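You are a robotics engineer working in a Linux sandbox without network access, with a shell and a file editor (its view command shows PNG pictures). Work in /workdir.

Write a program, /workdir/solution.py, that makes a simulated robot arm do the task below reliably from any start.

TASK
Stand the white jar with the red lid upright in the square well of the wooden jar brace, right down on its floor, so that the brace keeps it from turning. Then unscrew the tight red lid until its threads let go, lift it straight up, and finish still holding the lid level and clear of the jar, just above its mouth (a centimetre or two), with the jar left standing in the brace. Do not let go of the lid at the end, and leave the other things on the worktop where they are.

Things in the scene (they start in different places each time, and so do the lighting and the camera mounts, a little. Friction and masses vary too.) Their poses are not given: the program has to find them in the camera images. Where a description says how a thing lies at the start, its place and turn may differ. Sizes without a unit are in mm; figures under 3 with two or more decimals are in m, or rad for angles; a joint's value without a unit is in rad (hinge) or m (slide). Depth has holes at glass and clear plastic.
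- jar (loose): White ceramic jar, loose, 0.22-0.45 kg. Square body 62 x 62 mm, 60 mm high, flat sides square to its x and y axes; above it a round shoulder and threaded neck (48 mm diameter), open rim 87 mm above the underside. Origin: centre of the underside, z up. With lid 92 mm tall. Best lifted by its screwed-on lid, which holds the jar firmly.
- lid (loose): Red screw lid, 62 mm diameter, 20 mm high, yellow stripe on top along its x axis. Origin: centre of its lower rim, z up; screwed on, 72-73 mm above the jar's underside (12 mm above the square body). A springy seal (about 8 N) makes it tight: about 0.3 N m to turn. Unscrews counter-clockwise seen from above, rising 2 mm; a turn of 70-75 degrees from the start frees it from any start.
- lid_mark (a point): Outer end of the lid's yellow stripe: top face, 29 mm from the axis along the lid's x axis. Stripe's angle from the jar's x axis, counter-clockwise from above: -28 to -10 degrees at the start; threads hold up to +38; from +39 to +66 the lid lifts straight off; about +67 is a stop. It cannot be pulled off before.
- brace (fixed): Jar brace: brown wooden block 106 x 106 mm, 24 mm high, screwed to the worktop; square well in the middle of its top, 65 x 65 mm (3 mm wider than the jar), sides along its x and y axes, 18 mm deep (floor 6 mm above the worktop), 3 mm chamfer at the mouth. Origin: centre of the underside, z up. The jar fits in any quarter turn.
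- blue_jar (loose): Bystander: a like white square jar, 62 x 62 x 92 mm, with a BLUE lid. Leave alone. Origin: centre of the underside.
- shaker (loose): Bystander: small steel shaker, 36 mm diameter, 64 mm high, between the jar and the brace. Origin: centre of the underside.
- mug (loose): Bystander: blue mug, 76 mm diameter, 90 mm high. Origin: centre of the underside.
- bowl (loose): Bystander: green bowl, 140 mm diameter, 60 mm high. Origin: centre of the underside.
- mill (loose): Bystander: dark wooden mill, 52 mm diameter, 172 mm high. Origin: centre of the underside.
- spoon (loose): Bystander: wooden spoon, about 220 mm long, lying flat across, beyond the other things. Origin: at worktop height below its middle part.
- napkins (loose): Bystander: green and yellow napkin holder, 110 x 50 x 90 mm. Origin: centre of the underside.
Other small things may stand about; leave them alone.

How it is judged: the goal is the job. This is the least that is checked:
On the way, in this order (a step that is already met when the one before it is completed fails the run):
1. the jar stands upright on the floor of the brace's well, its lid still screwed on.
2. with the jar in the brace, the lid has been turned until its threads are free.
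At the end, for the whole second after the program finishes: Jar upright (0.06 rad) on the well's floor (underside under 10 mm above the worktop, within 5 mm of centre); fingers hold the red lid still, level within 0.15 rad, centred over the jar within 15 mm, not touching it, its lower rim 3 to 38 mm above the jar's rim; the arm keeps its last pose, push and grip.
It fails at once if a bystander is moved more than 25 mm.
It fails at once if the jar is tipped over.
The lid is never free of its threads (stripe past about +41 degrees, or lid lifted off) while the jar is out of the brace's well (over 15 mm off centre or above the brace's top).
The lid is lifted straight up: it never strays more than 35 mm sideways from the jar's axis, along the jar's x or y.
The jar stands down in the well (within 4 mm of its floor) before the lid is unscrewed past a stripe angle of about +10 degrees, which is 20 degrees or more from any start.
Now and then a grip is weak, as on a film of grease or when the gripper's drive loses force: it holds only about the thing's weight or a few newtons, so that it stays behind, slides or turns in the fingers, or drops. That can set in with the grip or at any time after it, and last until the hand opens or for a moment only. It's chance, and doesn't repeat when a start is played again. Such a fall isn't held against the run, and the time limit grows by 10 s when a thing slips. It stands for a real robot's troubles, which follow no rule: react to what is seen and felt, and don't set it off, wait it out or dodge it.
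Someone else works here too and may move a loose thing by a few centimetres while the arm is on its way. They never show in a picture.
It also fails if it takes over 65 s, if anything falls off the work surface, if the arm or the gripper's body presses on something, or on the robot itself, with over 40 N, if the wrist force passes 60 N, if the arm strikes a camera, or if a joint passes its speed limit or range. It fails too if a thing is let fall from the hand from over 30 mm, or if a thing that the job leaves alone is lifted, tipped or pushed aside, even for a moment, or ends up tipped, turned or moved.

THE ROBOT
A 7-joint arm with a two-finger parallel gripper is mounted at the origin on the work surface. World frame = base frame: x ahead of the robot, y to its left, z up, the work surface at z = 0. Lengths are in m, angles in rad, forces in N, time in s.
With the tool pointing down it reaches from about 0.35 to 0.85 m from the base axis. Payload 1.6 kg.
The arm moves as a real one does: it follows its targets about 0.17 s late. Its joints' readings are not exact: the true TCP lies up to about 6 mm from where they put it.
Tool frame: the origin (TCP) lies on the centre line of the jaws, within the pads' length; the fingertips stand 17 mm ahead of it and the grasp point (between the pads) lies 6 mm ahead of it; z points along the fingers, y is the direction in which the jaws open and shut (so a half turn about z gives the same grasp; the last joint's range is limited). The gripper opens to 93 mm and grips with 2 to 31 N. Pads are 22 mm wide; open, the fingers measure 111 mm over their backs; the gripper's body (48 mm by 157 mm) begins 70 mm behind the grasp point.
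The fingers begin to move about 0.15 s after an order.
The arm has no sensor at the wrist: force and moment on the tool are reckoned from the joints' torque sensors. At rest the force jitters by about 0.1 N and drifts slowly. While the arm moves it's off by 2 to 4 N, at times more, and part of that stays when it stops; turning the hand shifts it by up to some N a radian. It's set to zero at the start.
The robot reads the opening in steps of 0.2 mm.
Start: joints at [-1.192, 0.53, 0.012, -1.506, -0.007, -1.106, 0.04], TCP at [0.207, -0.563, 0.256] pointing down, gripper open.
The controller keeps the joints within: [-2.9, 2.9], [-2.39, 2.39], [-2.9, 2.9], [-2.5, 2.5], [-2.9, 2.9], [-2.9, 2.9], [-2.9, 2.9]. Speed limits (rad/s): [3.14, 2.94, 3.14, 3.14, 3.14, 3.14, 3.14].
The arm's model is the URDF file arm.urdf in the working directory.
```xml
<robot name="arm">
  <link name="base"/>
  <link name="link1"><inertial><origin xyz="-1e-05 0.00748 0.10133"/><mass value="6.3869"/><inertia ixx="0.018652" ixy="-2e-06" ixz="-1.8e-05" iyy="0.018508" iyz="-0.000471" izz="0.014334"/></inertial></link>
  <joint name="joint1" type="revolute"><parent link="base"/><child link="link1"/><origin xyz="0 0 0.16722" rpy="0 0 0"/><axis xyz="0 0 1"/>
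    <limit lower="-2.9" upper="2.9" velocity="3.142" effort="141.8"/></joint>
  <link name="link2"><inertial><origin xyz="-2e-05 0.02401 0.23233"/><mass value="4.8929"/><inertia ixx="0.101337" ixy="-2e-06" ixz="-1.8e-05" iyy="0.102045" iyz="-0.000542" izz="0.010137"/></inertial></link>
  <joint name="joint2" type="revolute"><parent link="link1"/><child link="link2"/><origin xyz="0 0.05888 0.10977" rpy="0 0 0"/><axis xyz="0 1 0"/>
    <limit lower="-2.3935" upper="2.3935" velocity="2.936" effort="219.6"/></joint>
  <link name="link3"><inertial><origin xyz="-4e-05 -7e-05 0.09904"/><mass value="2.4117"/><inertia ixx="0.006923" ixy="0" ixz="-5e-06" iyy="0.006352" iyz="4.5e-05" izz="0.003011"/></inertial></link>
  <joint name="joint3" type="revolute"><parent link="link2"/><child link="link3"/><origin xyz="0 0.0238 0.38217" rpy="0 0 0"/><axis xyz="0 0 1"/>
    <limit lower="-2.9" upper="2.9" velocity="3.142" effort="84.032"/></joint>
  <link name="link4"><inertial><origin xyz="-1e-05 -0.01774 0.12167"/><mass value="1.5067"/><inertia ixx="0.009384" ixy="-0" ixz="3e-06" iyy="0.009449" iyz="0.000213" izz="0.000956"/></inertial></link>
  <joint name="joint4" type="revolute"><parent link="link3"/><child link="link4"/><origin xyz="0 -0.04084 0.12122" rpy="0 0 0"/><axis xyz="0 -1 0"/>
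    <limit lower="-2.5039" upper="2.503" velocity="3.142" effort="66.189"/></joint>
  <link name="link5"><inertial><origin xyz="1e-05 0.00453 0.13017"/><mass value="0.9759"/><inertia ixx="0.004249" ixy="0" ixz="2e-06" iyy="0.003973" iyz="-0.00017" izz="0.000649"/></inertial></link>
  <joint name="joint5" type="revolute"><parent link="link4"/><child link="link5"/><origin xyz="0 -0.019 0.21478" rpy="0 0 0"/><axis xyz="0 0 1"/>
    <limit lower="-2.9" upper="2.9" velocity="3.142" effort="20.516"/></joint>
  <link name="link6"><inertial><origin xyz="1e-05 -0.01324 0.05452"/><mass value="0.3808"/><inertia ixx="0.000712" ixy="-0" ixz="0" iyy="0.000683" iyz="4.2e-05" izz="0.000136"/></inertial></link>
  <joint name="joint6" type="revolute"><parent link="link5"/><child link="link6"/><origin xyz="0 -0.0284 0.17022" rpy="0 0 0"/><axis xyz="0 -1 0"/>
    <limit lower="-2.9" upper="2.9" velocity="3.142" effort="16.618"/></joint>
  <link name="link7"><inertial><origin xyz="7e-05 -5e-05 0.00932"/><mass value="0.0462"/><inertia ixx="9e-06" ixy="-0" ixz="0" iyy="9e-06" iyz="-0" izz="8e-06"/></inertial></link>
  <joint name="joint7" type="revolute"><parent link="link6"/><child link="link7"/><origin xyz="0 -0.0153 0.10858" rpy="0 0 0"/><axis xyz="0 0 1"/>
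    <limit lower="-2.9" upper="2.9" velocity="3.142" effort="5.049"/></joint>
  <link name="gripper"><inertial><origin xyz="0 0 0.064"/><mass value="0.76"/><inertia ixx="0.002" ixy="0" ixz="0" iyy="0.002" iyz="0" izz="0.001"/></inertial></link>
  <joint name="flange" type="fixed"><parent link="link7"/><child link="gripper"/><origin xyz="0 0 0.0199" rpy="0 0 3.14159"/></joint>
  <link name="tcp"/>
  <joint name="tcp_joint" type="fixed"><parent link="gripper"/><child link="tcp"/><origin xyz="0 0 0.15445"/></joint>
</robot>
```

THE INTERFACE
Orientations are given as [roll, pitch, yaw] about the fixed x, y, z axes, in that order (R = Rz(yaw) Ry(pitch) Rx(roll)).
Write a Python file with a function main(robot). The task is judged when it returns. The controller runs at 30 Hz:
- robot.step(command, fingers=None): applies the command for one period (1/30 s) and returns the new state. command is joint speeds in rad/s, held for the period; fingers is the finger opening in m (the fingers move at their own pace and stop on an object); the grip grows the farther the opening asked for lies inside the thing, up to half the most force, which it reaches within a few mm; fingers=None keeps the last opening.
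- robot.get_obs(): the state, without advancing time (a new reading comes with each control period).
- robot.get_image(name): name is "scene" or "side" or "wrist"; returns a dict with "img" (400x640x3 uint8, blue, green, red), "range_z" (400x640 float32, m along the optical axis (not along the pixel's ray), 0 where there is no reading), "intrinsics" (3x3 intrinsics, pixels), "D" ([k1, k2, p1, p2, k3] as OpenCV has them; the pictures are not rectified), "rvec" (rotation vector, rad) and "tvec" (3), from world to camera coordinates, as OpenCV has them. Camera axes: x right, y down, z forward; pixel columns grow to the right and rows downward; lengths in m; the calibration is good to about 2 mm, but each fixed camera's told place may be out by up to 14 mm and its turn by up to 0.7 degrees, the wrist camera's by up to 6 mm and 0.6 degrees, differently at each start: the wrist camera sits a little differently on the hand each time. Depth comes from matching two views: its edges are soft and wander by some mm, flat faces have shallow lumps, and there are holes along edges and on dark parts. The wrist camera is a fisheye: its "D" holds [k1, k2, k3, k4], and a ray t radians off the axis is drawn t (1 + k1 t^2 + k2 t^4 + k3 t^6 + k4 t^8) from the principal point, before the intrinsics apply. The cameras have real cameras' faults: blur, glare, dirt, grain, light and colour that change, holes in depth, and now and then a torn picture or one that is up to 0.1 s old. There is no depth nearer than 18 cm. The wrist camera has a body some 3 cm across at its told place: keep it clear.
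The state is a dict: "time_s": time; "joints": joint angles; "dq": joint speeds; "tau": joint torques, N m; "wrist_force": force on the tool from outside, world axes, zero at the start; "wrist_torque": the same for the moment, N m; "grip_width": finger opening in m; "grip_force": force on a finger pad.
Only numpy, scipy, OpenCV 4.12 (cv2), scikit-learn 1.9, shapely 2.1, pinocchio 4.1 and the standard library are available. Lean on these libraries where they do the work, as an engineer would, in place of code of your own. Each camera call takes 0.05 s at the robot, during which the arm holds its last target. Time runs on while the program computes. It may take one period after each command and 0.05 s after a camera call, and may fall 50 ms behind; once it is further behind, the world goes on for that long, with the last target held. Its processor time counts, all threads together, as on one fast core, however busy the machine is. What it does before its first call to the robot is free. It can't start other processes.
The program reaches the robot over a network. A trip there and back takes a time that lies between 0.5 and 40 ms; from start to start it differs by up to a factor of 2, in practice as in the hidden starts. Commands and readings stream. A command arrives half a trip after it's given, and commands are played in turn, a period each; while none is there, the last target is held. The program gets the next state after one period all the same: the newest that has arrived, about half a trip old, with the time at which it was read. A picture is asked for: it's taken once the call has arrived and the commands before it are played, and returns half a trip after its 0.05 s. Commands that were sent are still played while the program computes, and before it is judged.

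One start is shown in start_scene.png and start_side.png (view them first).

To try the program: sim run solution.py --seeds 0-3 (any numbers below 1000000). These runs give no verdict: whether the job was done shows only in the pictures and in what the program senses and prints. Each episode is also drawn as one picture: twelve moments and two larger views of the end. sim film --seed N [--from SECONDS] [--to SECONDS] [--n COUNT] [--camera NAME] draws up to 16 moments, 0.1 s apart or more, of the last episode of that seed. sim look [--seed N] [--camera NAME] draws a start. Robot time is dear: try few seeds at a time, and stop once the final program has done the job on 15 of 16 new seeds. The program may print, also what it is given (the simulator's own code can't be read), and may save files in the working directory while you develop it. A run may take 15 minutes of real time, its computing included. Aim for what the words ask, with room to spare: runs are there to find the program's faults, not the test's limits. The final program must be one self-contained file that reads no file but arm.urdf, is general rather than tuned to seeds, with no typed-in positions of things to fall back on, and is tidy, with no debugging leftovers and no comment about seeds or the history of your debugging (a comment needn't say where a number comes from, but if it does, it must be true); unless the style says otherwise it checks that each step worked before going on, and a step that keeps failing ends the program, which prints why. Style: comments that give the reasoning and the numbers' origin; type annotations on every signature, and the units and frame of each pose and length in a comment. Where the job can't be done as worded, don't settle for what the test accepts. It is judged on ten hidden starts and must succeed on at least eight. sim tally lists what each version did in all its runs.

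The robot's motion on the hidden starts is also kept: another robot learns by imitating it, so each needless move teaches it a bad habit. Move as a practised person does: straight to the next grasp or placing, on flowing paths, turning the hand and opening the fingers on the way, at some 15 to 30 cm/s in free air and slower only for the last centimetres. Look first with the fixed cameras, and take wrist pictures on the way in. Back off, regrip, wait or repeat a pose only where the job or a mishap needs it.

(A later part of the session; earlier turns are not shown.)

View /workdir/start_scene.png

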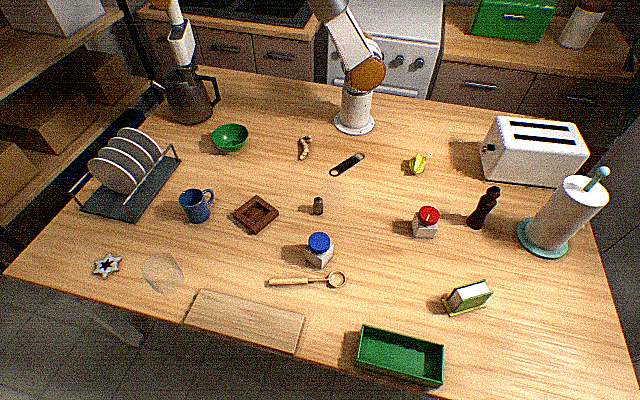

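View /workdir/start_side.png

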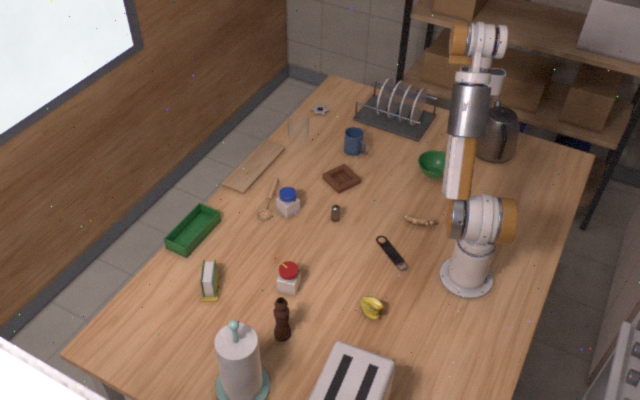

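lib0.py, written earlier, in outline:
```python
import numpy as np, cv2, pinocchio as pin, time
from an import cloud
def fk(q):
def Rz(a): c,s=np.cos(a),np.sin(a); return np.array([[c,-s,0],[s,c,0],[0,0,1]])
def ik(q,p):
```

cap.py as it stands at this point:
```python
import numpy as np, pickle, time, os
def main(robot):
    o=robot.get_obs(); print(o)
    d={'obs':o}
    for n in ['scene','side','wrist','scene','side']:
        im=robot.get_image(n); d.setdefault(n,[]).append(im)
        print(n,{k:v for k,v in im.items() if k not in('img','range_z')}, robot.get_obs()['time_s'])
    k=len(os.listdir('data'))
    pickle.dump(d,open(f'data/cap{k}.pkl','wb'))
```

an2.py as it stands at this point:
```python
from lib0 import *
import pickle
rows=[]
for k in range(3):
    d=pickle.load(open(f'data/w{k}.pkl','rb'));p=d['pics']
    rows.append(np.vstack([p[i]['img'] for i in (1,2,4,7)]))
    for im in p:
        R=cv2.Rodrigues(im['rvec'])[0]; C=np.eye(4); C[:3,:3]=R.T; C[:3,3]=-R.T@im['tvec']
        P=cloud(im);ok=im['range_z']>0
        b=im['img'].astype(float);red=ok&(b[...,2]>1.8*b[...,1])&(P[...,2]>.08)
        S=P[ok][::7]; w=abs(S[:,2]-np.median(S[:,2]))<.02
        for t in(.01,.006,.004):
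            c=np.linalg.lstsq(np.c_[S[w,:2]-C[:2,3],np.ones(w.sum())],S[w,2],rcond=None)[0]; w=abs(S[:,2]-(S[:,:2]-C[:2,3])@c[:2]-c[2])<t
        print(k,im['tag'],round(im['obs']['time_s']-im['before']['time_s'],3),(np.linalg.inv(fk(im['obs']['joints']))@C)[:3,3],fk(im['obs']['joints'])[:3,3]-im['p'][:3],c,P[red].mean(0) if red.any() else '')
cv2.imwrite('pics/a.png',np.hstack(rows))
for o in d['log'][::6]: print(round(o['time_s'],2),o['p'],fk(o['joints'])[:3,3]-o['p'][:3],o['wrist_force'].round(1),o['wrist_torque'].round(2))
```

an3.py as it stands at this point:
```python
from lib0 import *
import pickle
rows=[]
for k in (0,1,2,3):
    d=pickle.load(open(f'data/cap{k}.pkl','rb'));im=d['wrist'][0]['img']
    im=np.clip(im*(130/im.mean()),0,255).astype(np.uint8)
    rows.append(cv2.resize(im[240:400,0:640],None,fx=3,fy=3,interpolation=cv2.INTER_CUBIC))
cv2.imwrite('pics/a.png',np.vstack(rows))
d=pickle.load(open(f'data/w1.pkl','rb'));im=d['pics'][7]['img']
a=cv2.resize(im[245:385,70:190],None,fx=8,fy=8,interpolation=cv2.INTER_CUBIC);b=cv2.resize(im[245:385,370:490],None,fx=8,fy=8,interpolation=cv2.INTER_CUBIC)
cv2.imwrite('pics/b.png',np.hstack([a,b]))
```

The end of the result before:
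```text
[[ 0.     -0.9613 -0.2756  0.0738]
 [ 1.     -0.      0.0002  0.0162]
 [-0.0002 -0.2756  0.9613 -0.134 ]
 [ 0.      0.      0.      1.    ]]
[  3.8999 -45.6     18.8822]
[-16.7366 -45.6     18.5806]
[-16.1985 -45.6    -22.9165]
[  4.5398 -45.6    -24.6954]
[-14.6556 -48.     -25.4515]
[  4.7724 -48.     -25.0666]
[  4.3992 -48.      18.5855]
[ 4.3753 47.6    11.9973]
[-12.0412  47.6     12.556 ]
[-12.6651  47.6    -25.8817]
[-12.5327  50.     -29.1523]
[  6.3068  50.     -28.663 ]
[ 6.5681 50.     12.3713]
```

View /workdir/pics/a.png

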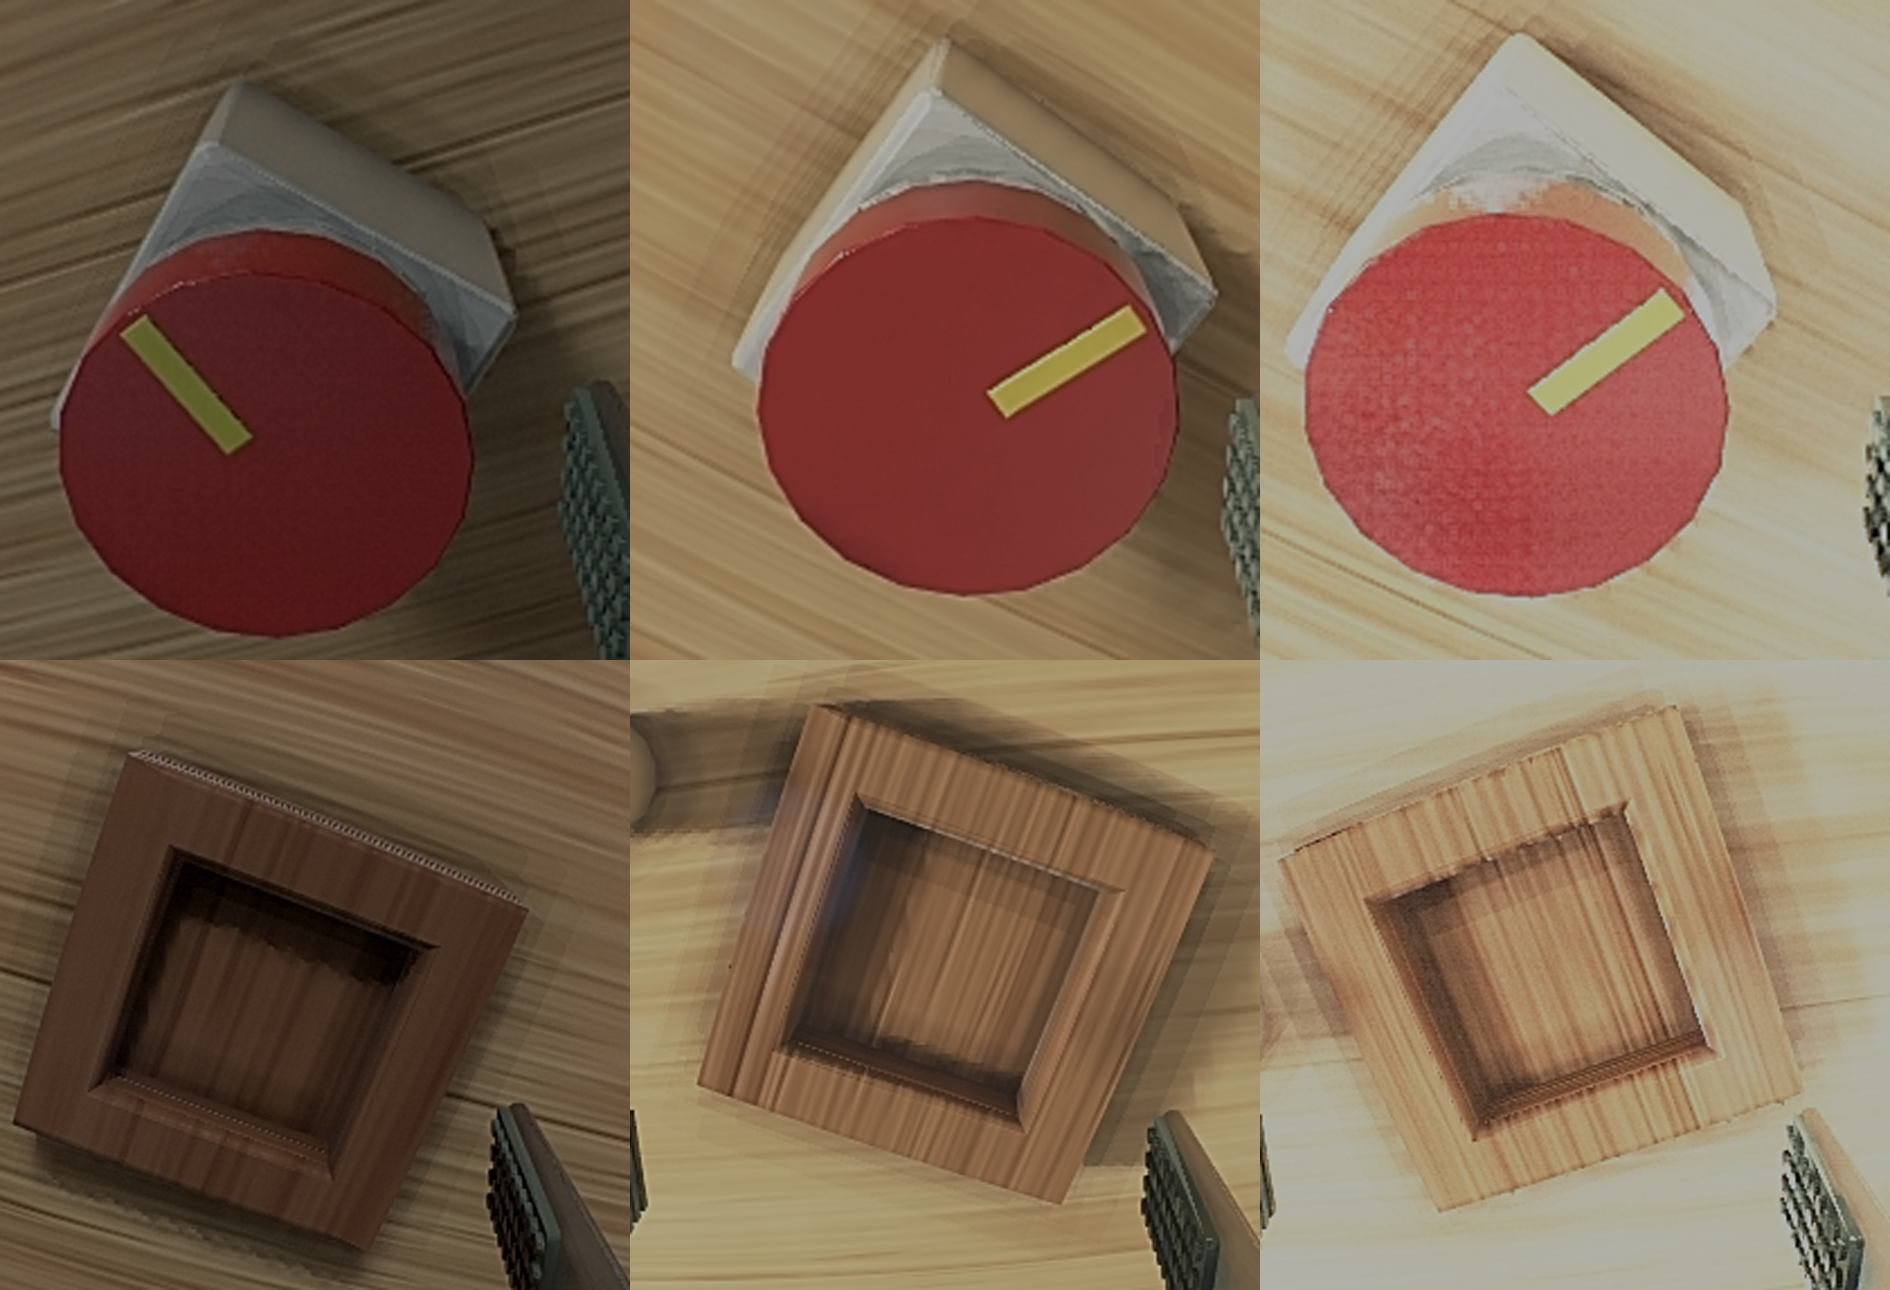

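```bash
cd /workdir; cat > p1.py <<'E'
"""Stand the red-lidded jar in the brace, unscrew its lid and hold the lid just above the jar.

The fixed cameras say roughly where the jar and the brace are. The wrist camera, calibrated on
the finger pads, then fits the known outlines of both while the hand closes in. Jar and brace are
measured with the same camera from nearly the same place, so that the errors of its mount and of
the joints cancel. One grip on the lid serves to carry, seat, unscrew and lift.

Units: m, rad, s, N. A `Pose` is a 4x4 transform, in the world (base) frame unless said otherwise.
The jar and the lid are both located by the centre of the lid's top face, z up.
"""
from __future__ import annotations

import itertools
from dataclasses import dataclass
from typing import Any, Callable, Sequence

import cv2
import numpy as np
import pinocchio as pin
from numpy.typing import NDArray

Array = NDArray[Any]
Pose = NDArray[np.float64]

# Sizes from the task description, in m.
JAR_HEIGHT = 0.092            # with the lid on
JAR_HALF = 0.031              # half the square body's side; also the lid's radius
BODY_HEIGHT = 0.060
RIM_HEIGHT = 0.087
LID_HEIGHT = 0.020
BRACE_HALF = 0.053
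BRACE_HEIGHT = 0.024
WELL_HALF = 0.0325
WELL_FLOOR = 0.006
CHAMFER = 0.003
SHAKER_HEIGHT = 0.064
FINGERTIP = 0.017             # ahead of the TCP
OPEN = 0.093

# The stripe's angle from the jar's x axis, in rad, from the task description.
STRIPE_START = np.radians(-19)     # middle of -28..-10 degrees
STRIPE_FREE = np.radians(53)       # middle of +39..+66 degrees, where the lid lifts off
QUARTER = np.pi / 2


class Failure(Exception):
    """A step could not be done; the message says why."""


# ---------------------------------------------------------------------------------- geometry

def make_pose(position: Sequence[float], yaw: float = 0.0) -> Pose:
    """Upright pose at `position` (m), turned by `yaw` (rad) about z."""
    pose = np.eye(4)
    pose[:3, :3] = pin.rpy.rpyToMatrix(0.0, 0.0, float(yaw))
    pose[:3, 3] = position
    return pose


def nudge(pose: Pose, change: Array) -> Pose:
    """`pose` shifted (m) and turned about its origin (rad) by a 6-vector in the parent's axes."""
    moved = pose.copy()
    moved[:3, :3] = pin.exp3(np.array(change[3:], float)) @ pose[:3, :3]
    moved[:3, 3] += change[:3]
    return moved


def apply(pose: Pose, points: Array) -> Array:
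    """Points (m) of the frame `pose`, expressed in its parent frame."""
    return points @ pose[:3, :3].T + pose[:3, 3]


def yaw_of(pose: Pose) -> float:
    """Heading of the pose's x axis about the parent's z, in rad."""
    return float(np.arctan2(pose[1, 0], pose[0, 0]))


def tilt_of(pose: Pose) -> float:
    """Angle between the pose's z axis and the parent's, in rad."""
    return float(np.arccos(np.clip(pose[2, 2], -1.0, 1.0)))


def wrap(angle: float, period: float = 2 * np.pi) -> float:
    """`angle` (rad) brought within half a period of zero."""
    return float((angle + period / 2) % period - period / 2)


def square(half: float, z: float) -> Array:
    """Corners (m), counter-clockwise, of a level square at height z in a thing's own frame."""
    return np.array([[half, -half, z], [half, half, z], [-half, half, z], [-half, -half, z]])


def circle(radius: float, z: float, count: int) -> Array:
    """Points (m), counter-clockwise from x, of a level circle at height z in a thing's frame."""
    angles = np.arange(count) * 2 * np.pi / count
    return np.c_[radius * np.cos(angles), radius * np.sin(angles), np.full(count, z)]


def box(xs: Sequence[float], ys: Sequence[float], zs: Sequence[float]) -> Array:
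    """Corners (m) of the box with these bounds."""
    return np.array(list(itertools.product(xs, ys, zs)))


# ---------------------------------------------------------------------------------- pictures

class View:
    """One picture, with the pose of the camera that took it."""

    def __init__(self, shot: dict[str, Array]) -> None:
        self.colour = cv2.GaussianBlur(shot["img"].astype(np.float32), (0, 0), 1.0)
        self.depth = shot["range_z"]
        self.intrinsics = np.asarray(shot["intrinsics"], float)
        self.distortion = np.asarray(shot["D"], float)
        self.lens = cv2.fisheye if len(self.distortion) == 4 else cv2
        world_to_camera = make_pose(shot["tvec"])
        world_to_camera[:3, :3] = cv2.Rodrigues(np.asarray(shot["rvec"], float))[0]
        self.pose = np.linalg.inv(world_to_camera)
        self.hidden = np.zeros(self.depth.shape, np.uint8)

    def project(self, points: Array) -> Array:
        """Pixels (column, row) of world points (m)."""
        local = apply(np.linalg.inv(self.pose), points).reshape(-1, 1, 3)
        pixels = self.lens.projectPoints(local, np.zeros(3), np.zeros(3), self.intrinsics,
                                         self.distortion)[0]
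        return pixels.reshape(*points.shape[:-1], 2)

    def sample(self, pixels: Array) -> Array:
        """Colours (blue, green, red) at a two-dimensional table of pixels."""
        return cv2.remap(self.colour, pixels.astype(np.float32), None, cv2.INTER_LINEAR,
                         borderMode=cv2.BORDER_REPLICATE)

    def cloud(self, stride: int) -> tuple[Array, Array]:
        """World points (m) and colours of every `stride`-th pixel that has a depth."""
        rows, columns = (index * stride for index in np.nonzero(self.depth[::stride, ::stride]))
        if len(rows) == 0:
            return np.empty((0, 3)), np.empty((0, 3))
        pixels = np.c_[columns, rows].astype(float).reshape(-1, 1, 2)
        rays = self.lens.undistortPoints(pixels, self.intrinsics, self.distortion).reshape(-1, 2)
        local = np.c_[rays, np.ones(len(rays))] * self.depth[rows, columns, None]
        return apply(self.pose, local), self.colour[rows, columns]

    def hide(self, solid: Array) -> None:
        """Mark as unusable what lies behind the convex hull of these world points (m)."""
        cv2.fillConvexPoly(self.hidden, cv2.convexHull(self.project(solid).astype(np.int32)), 1)

    def shows(self, pixels: Array) -> Array:
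        """Which of these pixels are inside the picture and not hidden."""
        limit = np.array(self.hidden.shape[::-1]) - 4
        inside = np.clip(pixels, 3, limit).astype(int)
        within = np.all((pixels > 3) & (pixels < limit), axis=-1)
        return within & (self.hidden[inside[..., 1], inside[..., 0]] == 0)


def redness(colours: Array) -> Array:
    """How red each colour is, whatever its brightness: 0.3 to 0.8 on the lid, about 0 on wood."""
    blue, green, red = np.moveaxis(colours, -1, 0)
    return (red - green - np.abs(green - blue)) / (red + 15)


def fit_worktop(points: Array) -> Array | None:
    """Plane z = a x + b y + c (world, m) of the worktop as (a, b, c), if enough of it is seen."""
    near = points[np.abs(points[:, 2]) < 0.04]
    near = near[::1 + len(near) // 3000]
    if len(near) < 300:
        return None
    terms = np.c_[near[:, :2], np.ones(len(near))]
    plane = np.array([0.0, 0.0, np.median(near[:, 2])])
    for band in (0.015, 0.008, 0.005, 0.004):
        on_plane = np.abs(near[:, 2] - terms @ plane) < band
        plane = np.linalg.lstsq(terms[on_plane], near[on_plane, 2], rcond=None)[0]
    return plane


def levelled(points: Array, plane: Array) -> Array:
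    """World points (m) with their heights counted from the fitted worktop."""
    return np.c_[points[:, :2], points[:, 2] - points[:, :2] @ plane[:2] - plane[2]]


# ---------------------------------------------------------------------------- rough search

def spot_lid(points: Array, colours: Array) -> Array | None:
    """Centre (world, m) of the red lid's top in a levelled cloud, if there is one."""
    red = points[(redness(colours) > 0.25) & (np.abs(points[:, 2] - JAR_HEIGHT - 0.01) < 0.03)]
    red = red[::1 + len(red) // 500]
    if len(red) < 20:
        return None
    # The top is the densest level patch of the lid's size; stray red specks have few neighbours.
    apart = red[:, None] - red
    together = (np.linalg.norm(apart[..., :2], axis=-1) < 0.045) & (np.abs(apart[..., 2]) < 0.012)
    top = red[together[together.sum(axis=1).argmax()]]
    if len(top) < 20 or top[:, :2].std(axis=0).min() < 0.008:
        return None
    return np.r_[top[:, :2].mean(axis=0), np.median(top[:, 2])]


def spot_brace(points: Array, cell: float, yaws: Array) -> tuple[Pose, float]:
    """Best match of the brace's square ring in a levelled cloud, and its score (2 at most).

    The cloud is binned into cells (m) and tried at each of `yaws` (rad). A cell that agrees with
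    the ring's height counts for it, one that disagrees against it, and an unseen one not at all.
    """
    corner = points[:, :2].min(axis=0) - BRACE_HALF
    index = ((points[:, :2] - corner) / cell).astype(int)
    shape = tuple(index.max(axis=0) + int(BRACE_HALF / cell))
    flat = np.ravel_multi_index(index.T, shape)
    count = np.bincount(flat, minlength=np.prod(shape)).reshape(shape)
    height = np.bincount(flat, points[:, 2], np.prod(shape)).reshape(shape) / np.maximum(count, 1)
    is_top = (count > 0) * (2 * np.exp(-((height - BRACE_HEIGHT) / 0.008) ** 2) - 1)
    is_low = (count > 0) * np.where(height < 0.014, 1.0, -1.0)

    half = int(0.09 / cell)
    x, y = np.mgrid[-half:half + 1, -half:half + 1] * cell
    best = (make_pose([0, 0, 0]), -np.inf)
    for yaw in yaws:
        cos, sin = np.cos(yaw), np.sin(yaw)
        ring = np.maximum(np.abs(x * cos + y * sin), np.abs(y * cos - x * sin))
        top = (ring > WELL_HALF + CHAMFER) & (ring < BRACE_HALF)
        low = (ring < WELL_HALF - 0.002) | ((ring > BRACE_HALF + 0.002) & (ring < 0.068))
        score = sum(cv2.filter2D(seen.astype(np.float32), -1, (part / part.sum()).astype(np.float32),
                                 borderType=cv2.BORDER_CONSTANT)
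                    for seen, part in ((is_top, top), (is_low, low)))
        if score.max() > best[1]:
            centre = corner + (np.array(np.unravel_index(score.argmax(), shape)) + 0.5) * cell
            best = (make_pose([*centre, 0.0], yaw), float(score.max()))
    return best


# ------------------------------------------------------------------------- outline fitting

def along(corners: Array, spacing: float, closed: bool = True) -> Array:
    """An outline: points (m) about `spacing` apart along a polygon, each with its direction."""
    rows = []
    for start, end in list(zip(corners, np.roll(corners, -1, axis=0)))[:None if closed else -1]:
        length = np.linalg.norm(end - start)
        count = max(1, round(length / spacing))
        points = start + np.outer((np.arange(count) + 0.5) / count, end - start)
        rows.append(np.c_[points, np.tile((end - start) / length, (count, 1))])
    return np.vstack(rows)


def visible(view: View, pose: Pose, outline: Array) -> Array:
    """The part of an outline, given in the frame `pose`, that is in plain view."""
    return outline[view.shows(view.project(apply(pose, outline[:, :3])))]


def facing(view: View, pose: Pose, outline: Array) -> Array:
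    """The part of a counter-clockwise level outline whose outer wall faces the camera."""
    sight = apply(np.linalg.inv(pose), view.pose[:3, 3]) - outline[:, :3]
    return outline[sight[:, 0] * outline[:, 4] - sight[:, 1] * outline[:, 3] > 0]


class EdgeProbe:
    """The picture's contrast across an outline, up to `reach` pixels to either side of it."""

    def __init__(self, view: View, pose: Pose, outline: Array, reach: int) -> None:
        points = outline[:, :3]
        pixels = view.project(apply(pose, points))
        tangent = view.project(apply(pose, points + 1e-4 * outline[:, 3:])) - pixels
        normal = tangent[:, ::-1] * [1, -1] / np.linalg.norm(tangent, axis=1, keepdims=True)
        nudged = view.project(np.stack([apply(nudge(pose, d), points) for d in 1e-4 * np.eye(6)]))
        # Pixels that each point moves across its edge, per m or rad of each part of a nudge.
        self.rates = np.sum((nudged - pixels) * normal, axis=-1).T / 1e-4
        self.offsets = np.arange(-reach, reach + 1)

        steps = np.arange(-reach - 1, reach + 2)[None, :, None]
        profile = view.sample(pixels[:, None] + steps * normal[:, None])
        change = (profile[:, 2:] - profile[:, :-2]) / (profile.mean(axis=1, keepdims=True) + 10)
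        # A change of hue counts more than one of brightness, which shadows and grain give too.
        grey = change.mean(axis=-1)
        self.contrast = np.hypot(grey, 2.5 * np.linalg.norm(change - grey[..., None], axis=-1))


def search_outline(view: View, pose: Pose, outline: Array, span: Sequence[float]) -> Pose:
    """The pose, within `span` (a nudge's six bounds), that lays the outline on the most contrast."""
    rates = np.abs(EdgeProbe(view, pose, outline, 0).rates)
    probe = EdgeProbe(view, pose, outline, int((rates @ span).max()) + 2)
    counts = np.ceil(np.percentile(rates, 80, axis=0) * span / 2.0).astype(int)  # 2-pixel steps
    axes = [np.linspace(-bound, bound, 2 * count + 1) for bound, count in zip(span, counts)]
    trials = np.stack(np.meshgrid(*axes), axis=-1).reshape(-1, 6)
    # Saturated, so that many faint edges outweigh a few strong ones.
    merit = cv2.blur(probe.contrast / (probe.contrast + 0.2), (3, 1))
    origin = np.arange(len(outline)) * len(probe.offsets) + probe.offsets[-1] + 0.5
    index = (trials @ probe.rates.T + origin).astype(np.int32)
    return nudge(pose, trials[merit.take(index).sum(axis=1).argmax()])


def refine_outline(view: View, pose: Pose, outline: Array,
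                   doubt: Sequence[float]) -> tuple[Pose, float]:
    """Least-squares fit of an outline to the nearest edges, and the share of it that found one.

    `doubt` is how far off each part of `pose` may be (m, rad); 0 keeps that part as it is.
    """
    probe = EdgeProbe(view, pose, outline, 9)
    left, middle, right = probe.contrast[:, :-2], probe.contrast[:, 1:-1], probe.contrast[:, 2:]
    is_edge = (middle > left) & (middle >= right) & (middle > 0.03)
    place = probe.offsets[1:-1] + is_edge * (left - right) / np.minimum(
        2 * (left - 2 * middle + right), -1e-6)
    merit = is_edge * middle / (middle + 0.2)
    rates, change, rows = probe.rates * doubt, np.zeros(6), np.arange(len(outline))
    for tolerance in (3.0, 2.5, 2.0, 1.5, 1.2, 1.0, 1.0):  # pixels
        weights = merit * np.exp(-0.5 * ((place - (rates @ change)[:, None]) / tolerance) ** 2)
        pick = weights.argmax(axis=1)
        weighted = rates.T * weights[rows, pick]
        change = np.linalg.solve(weighted @ rates + np.eye(6), weighted @ place[rows, pick])
    found = is_edge[rows, pick] & (np.abs(place[rows, pick] - rates @ change) < 1.2)
    return nudge(pose, change * doubt), float(found.mean())
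E
cat > p2.py <<'E'


def pad_outline(opening: float, a=0.0105, tip=0.016, root=-0.025, f=0.0003, b=0.0028) -> Array:
    """Silhouette of both pads (tool frame, m) as the wrist camera sees it, measured in its pictures."""
    face, back = opening / 2 + f, opening / 2 + b
    corners = np.array([[a, face, tip], [-a, face, tip], [-a, face, root], [-a, back, root], [a, back, root], [a, back, tip]])
    return np.vstack([along(corners * [1, side, 1], 0.002) for side in (1, -1)])
E
cat > t1.py <<'E'
exec(open('p1.py').read()+open('p2.py').read())
import pickle,time
from lib0 import fk
np.set_printoptions(precision=2,suppress=True,linewidth=160)
def draw(v,img,pose,o,c=(0,255,0),S=3):
    for p in v.project(apply(pose,o[:,:3])): cv2.circle(img,tuple(((p+.5)*S-.5).round().astype(int).tolist()),1,c,-1)
def big(im,S=3): 
    a=im['img']; return cv2.resize(np.clip(a*(130/a.mean()),0,255).astype(np.uint8),None,fx=S,fy=S,interpolation=cv2.INTER_CUBIC)
d=pickle.load(open('data/cap0.pkl','rb')); MOUNT=np.linalg.inv(fk(d['obs']['joints']))@View(d['wrist'][0]).pose
if __name__=='__main__':
  shots=[(f'c{k}',pickle.load(open(f'data/cap{k}.pkl','rb'))['wrist'][0]) for k in range(8)]
  for k in range(3): shots+=[(f'w{k}',p) for p in pickle.load(open(f'data/w{k}.pkl','rb'))['pics']]
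  tiles=[]
  for n,im in shots:
    t=time.process_time();v=View(im);pl=fit_worktop(v.cloud(6)[0]);v.pose=MOUNT;o=pad_outline(.0933)
    p=search_outline(v,np.eye(4),o,[.009,.009,.006,0,0,0]);p,q=refine_outline(v,p,o,[.005]*3+[0,0,0])
    print(n,p[:3,3]*1000,round(q,2),pl*1000,round(time.process_time()-t,3))
    b=big(im);draw(v,b,p,o);tiles.append(np.hstack([b[720:1150,260:600],b[720:1150,1130:1330]]))
  cv2.imwrite('pics/a.png',np.vstack([np.hstack(tiles[i:i+4]) for i in (0,4,8)]))
E
OMP_NUM_THREADS=1 python3 t1.py
```

View /workdir/pics/a.png

```text
c0 [-3.15 -3.   -2.18] 0.81 [ 7.45 -1.89  2.61] 0.018
c1 [-4.28  2.95 -3.36] 0.53 [13.25 -0.23  2.37] 0.008
c2 [-5.45  1.65  1.38] 0.77 [ 1.75 -7.02 -1.28] 0.007
c3 [-0.77  1.1  -3.66] 0.65 [ 9.44 -0.64  3.75] 0.007
c4 [8.34 3.3  0.05] 0.56 [ 5.11 -5.81 -3.05] 0.008
c5 [-0.2   1.1   4.04] 0.75 [ 6.94 -1.26 -3.67] 0.007
c6 [-0.71  2.99 -5.28] 0.59 [ 8.02 -1.23  6.57] 0.009
c7 [-1.38 -0.55 -1.87] 0.76 [2.28 0.26 5.79] 0.007
w0 [-3.26 -3.09 -2.59] 0.81 [6.73 1.63 2.68] 0.008
w0 [-3.27 -3.09 -2.45] 0.77 [5.89 3.77 2.76] 0.008
w0 [-3.29 -3.09 -2.23] 0.76 [5.18 4.72 2.72] 0.01
w0 [-3.33 -3.13 -2.46] 0.77 [4.98 3.99 2.42] 0.008
w0 [-3.31 -3.12 -2.34] 0.77 [5.33 3.58 2.06] 0.009
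w0 [-3.5  -3.02 -0.26] 0.79 [4.36 5.27 2.21] 0.007
w0 [-3.4  -3.07 -1.21] 0.94 [2.5  7.05 2.45] 0.01
w0 [-3.39 -3.06 -1.12] 0.91 [2.53 6.53 2.23] 0.008
w1 [-5.23  1.66 -0.8 ] 0.8 [ 6.24 -2.37 -0.71] 0.009
w1 [-5.16  1.59 -0.69] 0.81 [ 6.17  0.4  -0.55] 0.007
w1 [-5.16  1.51 -0.54] 0.89 [ 6.64  2.41 -1.17] 0.009
w1 [-5.19  1.47 -0.44] 0.85 [ 6.82  1.9  -1.28] 0.008
w1 [-5.18  1.46 -0.61] 0.89 [ 6.81  1.51 -1.29] 0.009
w1 [-5.16  1.41 -0.32] 0.85 [ 7.16  0.57 -1.32] 0.008
w1 [-4.99  1.62 -0.62] 0.8 [ 6.36 -1.96 -0.93] 0.009
w1 [-5.    1.62 -0.68] 0.8 [ 6.58 -2.67 -1.34] 0.007
w2 [-2.3   4.37 -6.64] 0.69 [8.33 9.49 2.59] 0.009
w2 [-4.05  2.84 -3.47] 0.73 [ 1.87 12.78  2.45] 0.007
w2 [-4.06  2.88 -3.69] 0.67 [-1.56 12.6   2.35] 0.009
w2 [-3.86  2.94 -3.6 ] 0.69 [-1.09 12.19  2.16] 0.008
w2 [-3.85  2.9  -3.53] 0.68 [-0.95 12.07  2.08] 0.01
w2 [-3.98  2.78 -3.48] 0.73 [ 1.28 12.02  2.19] 0.008
w2 [-4.12  2.81 -3.48] 0.76 [ 5.11 11.19  2.75] 0.009
w2 [-3.62  3.13 -3.66] 0.71 [ 5.74 10.37  2.24] 0.008
```

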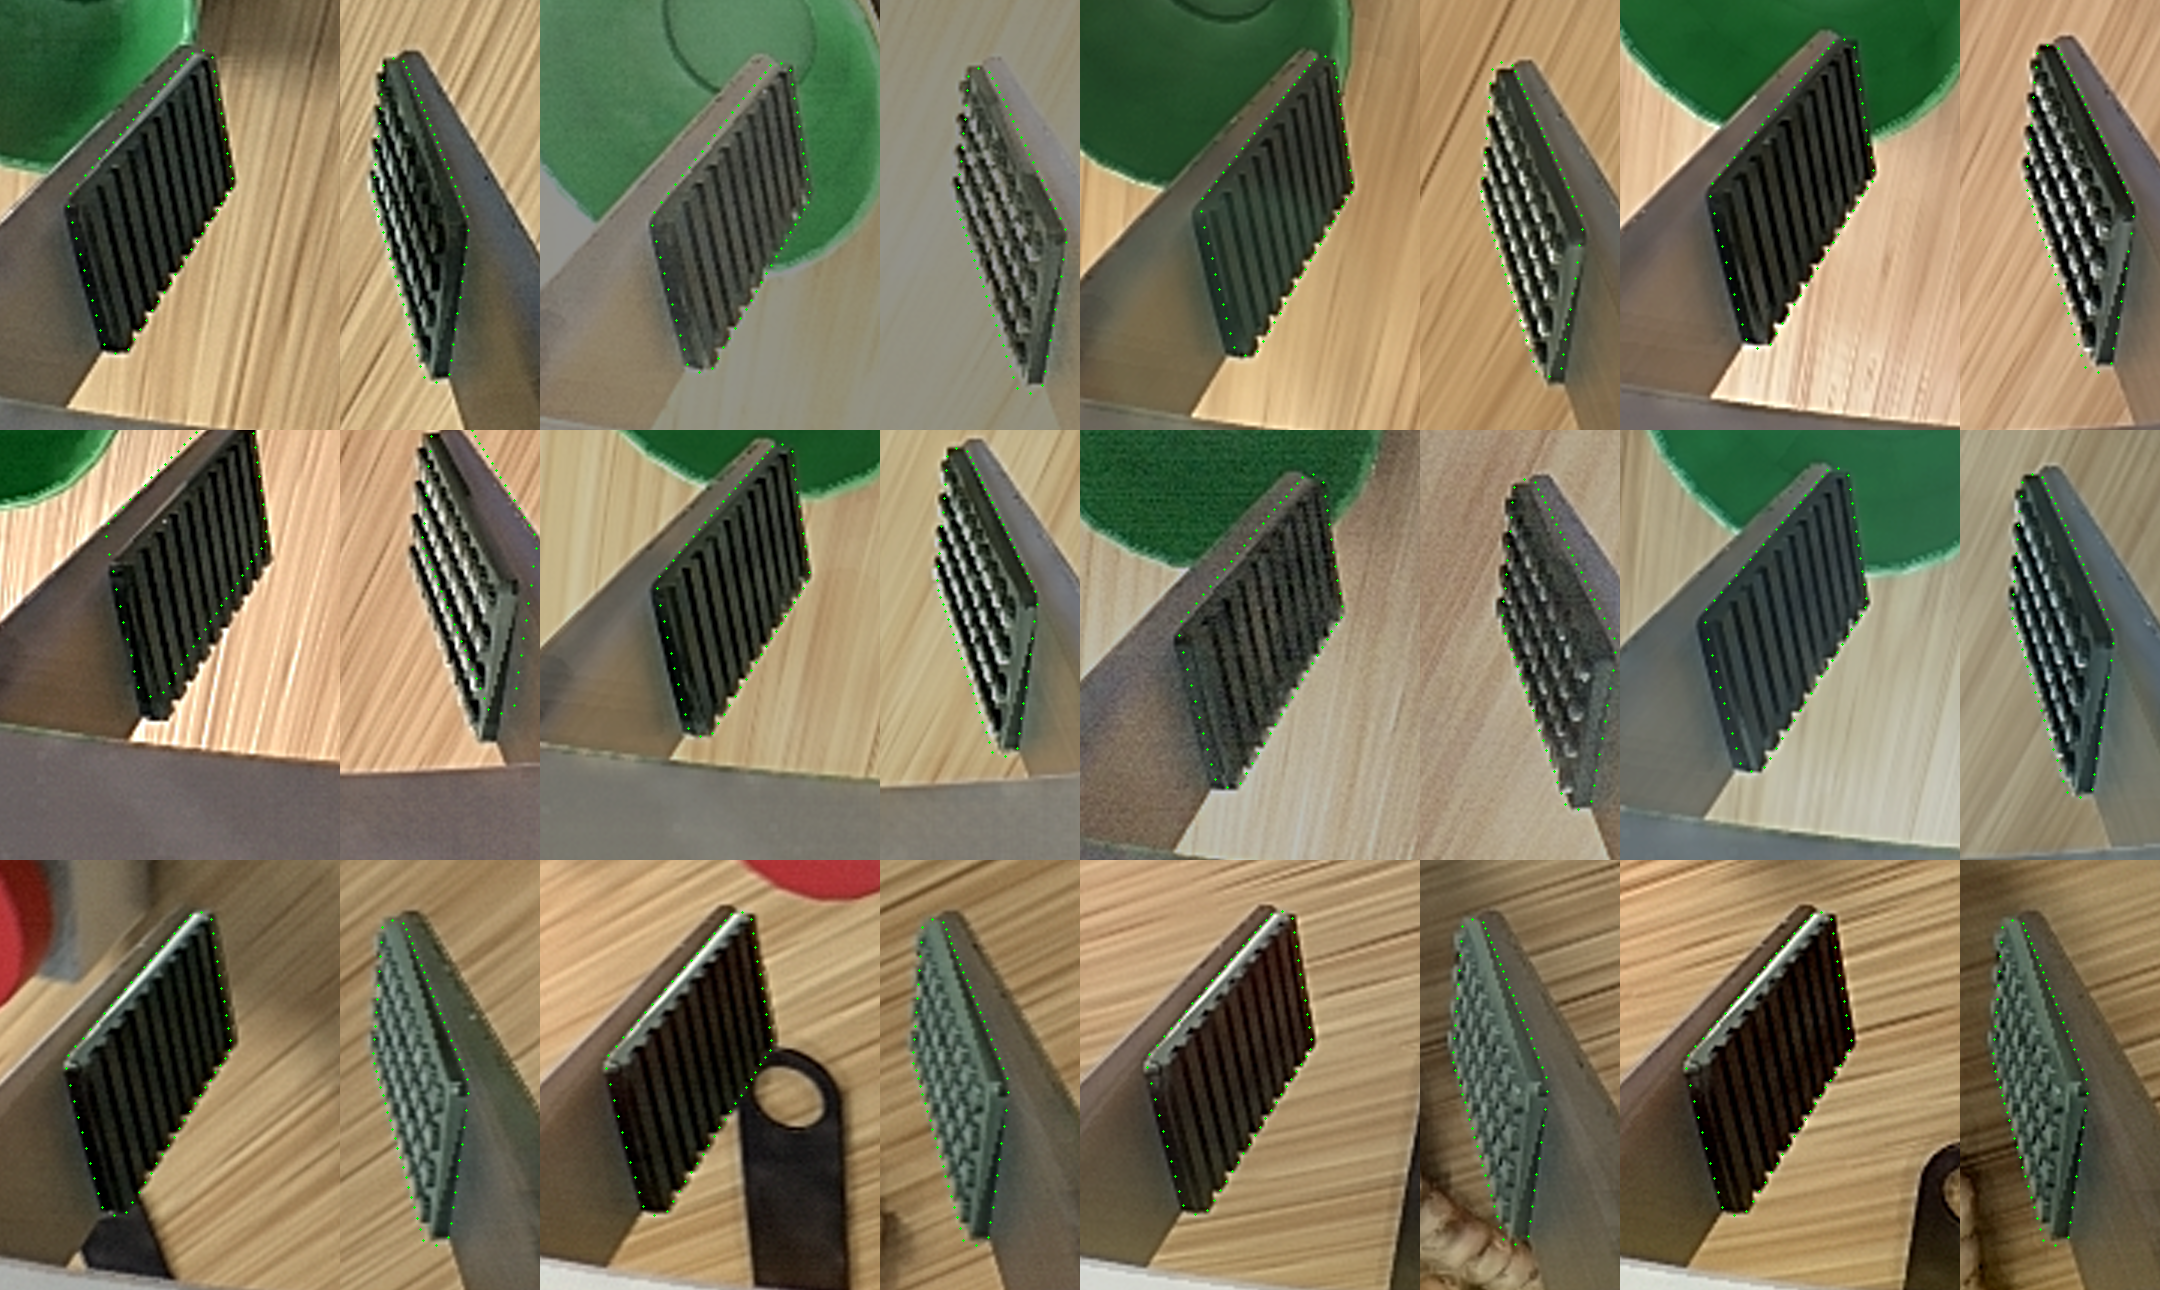

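```bash
cd /workdir; python3 - <<'E'
s=open('p1.py').read()
s=s.replace('''    """The picture's contrast across an outline, up to `reach` pixels to either side of it."""

    def __init__(self, view: View, pose: Pose, outline: Array, reach: int) -> None:''','''    """The picture's contrast across an outline, up to `reach` pixels to either side of it.

    With `dark`, only edges count that are darker inside an outline running clockwise as seen.
    """

    def __init__(self, view: View, pose: Pose, outline: Array, reach: int,
                 dark: bool = False) -> None:''')
s=s.replace('''axis=-1))


def search_outline(view: View, pose: Pose, outline: Array, span: Sequence[float]) -> Pose:''','''axis=-1))
        if dark:
            self.contrast = np.maximum(grey, 0)


def search_outline(view: View, pose: Pose, outline: Array, span: Sequence[float],
                   dark: bool = False) -> Pose:''')
s=s.replace("int((rates @ span).max()) + 2)","int((rates @ span).max()) + 2, dark)")
s=s.replace('''outline: Array,
                   doubt: Sequence[float])''','''outline: Array, doubt: Sequence[float],
                   dark: bool = False)''').replace("outline, 9)","outline, 9, dark)")
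open('p1.py','w').write(s)
E
cat > p2.py <<'E'


def pad_outline(opening, P=(10.3,16,-25.5,.3,2.8,0.6,12,5.5,9)):
    a,tip,root,f,b,fr,fa,fb0,fb1=np.array(P)/1000
    h=opening/2
    rows=[]
    for side,face in((1,h+fr),(-1,h+f)):
        back=h+b
        c=np.array([[a, face, tip], [-a, face, tip], [-a, face, root], [-a, back, root], [a, back, root], [a, back, tip]])*[1,side,1]
        e=np.array([[.011,h+fb1,-.04],[.011,h+fb0,.014]])*[1,side,1]
        if side>0: c=c[::-1];e=e[::-1]
        rows+=[along(c,.002),along(e,.003,False)]
    return np.vstack(rows)
E
cat > t2.py <<'E'
from t1 import *
from scipy.optimize import minimize
shots=[(f'c{k}',pickle.load(open(f'data/cap{k}.pkl','rb'))['wrist'][0]) for k in range(8)]
for k in range(3): shots+=[(f'w{k}',p) for p in pickle.load(open(f'data/w{k}.pkl','rb'))['pics'][::2]]
V=[View(im) for n,im in shots]
for v in V:v.pose=MOUNT
P=np.array((10.3,16,-25.5,.3,2.8,0.6,12,5.5,9))
def fit(v,P):
    o=pad_outline(.0933,P);p=search_outline(v,np.eye(4),o,[.009,.009,.007,0,0,0],True);return refine_outline(v,p,o,[.005]*3+[0,0,0],True)
for it in range(4):
    F=[fit(v,P)[0] for v in V]
    def sc(P):
        o=pad_outline(.0933,P);return np.mean([(lambda c:c/(c+.2))(EdgeProbe(v,p,o,0,True).contrast).mean() for v,p in zip(V,F)])
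    for i in (7,8,0,2,3,4,5,7,8):
        c=[P+np.eye(9)[i]*d for d in np.arange(-2,2.01,.2)*(2 if i>6 else .6)];P=max(c,key=sc)
    print(P,sc(P))
tiles=[]
for (n,im),v in zip(shots,V):
    p,q=fit(v,P);print(n,p[:3,3]*1000,round(q,2))
    b=big(im);draw(v,b,p,pad_outline(.0933,P));tiles.append(np.hstack([b[700:1150,200:560],b[700:1150,1130:1400]]))
cv2.imwrite('pics/a.png',np.vstack([np.hstack(tiles[i:i+3]) for i in (0,3,6)]))
E
OMP_NUM_THREADS=1 python3 t2.py
```

View /workdir/pics/a.png

```text
[  9.58  16.   -25.5    0.3    2.92   0.72  12.     5.5    8.6 ] 0.5256254
[  9.58  16.   -25.38   0.3    2.92   0.72  12.     5.5    8.6 ] 0.53014946
[  9.58  16.   -25.26   0.3    2.92   0.72  12.     5.5    8.6 ] 0.5299346
[  9.58  16.   -25.26   0.3    2.92   0.72  12.     5.5    8.6 ] 0.52939576
c0 [-3.7  -2.92 -1.85] 0.85
c1 [-4.5   2.97 -3.47] 0.68
c2 [-5.29  1.6  -0.31] 0.74
c3 [-0.59  1.2  -4.15] 0.82
c4 [3.26 2.35 1.81] 0.93
c5 [-0.02  1.18  3.12] 0.87
c6 [-1.28  2.86 -5.71] 0.82
c7 [-1.18 -0.68 -2.66] 0.8
w0 [-3.77 -2.81 -2.  ] 0.85
w0 [-3.65 -2.75 -2.38] 0.76
w0 [-3.59 -2.7  -2.55] 0.81
w0 [-4.23 -3.22  3.28] 0.66
w1 [-5.58  1.68 -0.02] 0.65
w1 [-5.62  1.79 -0.2 ] 0.76
w1 [-5.48  1.87 -0.15] 0.79
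w1 [-5.58  1.65  0.21] 0.81
w2 [-4.54  3.1  -3.66] 0.76
w2 [-4.4   2.9  -3.33] 0.72
w2 [-4.46  2.89 -3.26] 0.67
w2 [-4.48  3.06 -3.37] 0.76
```

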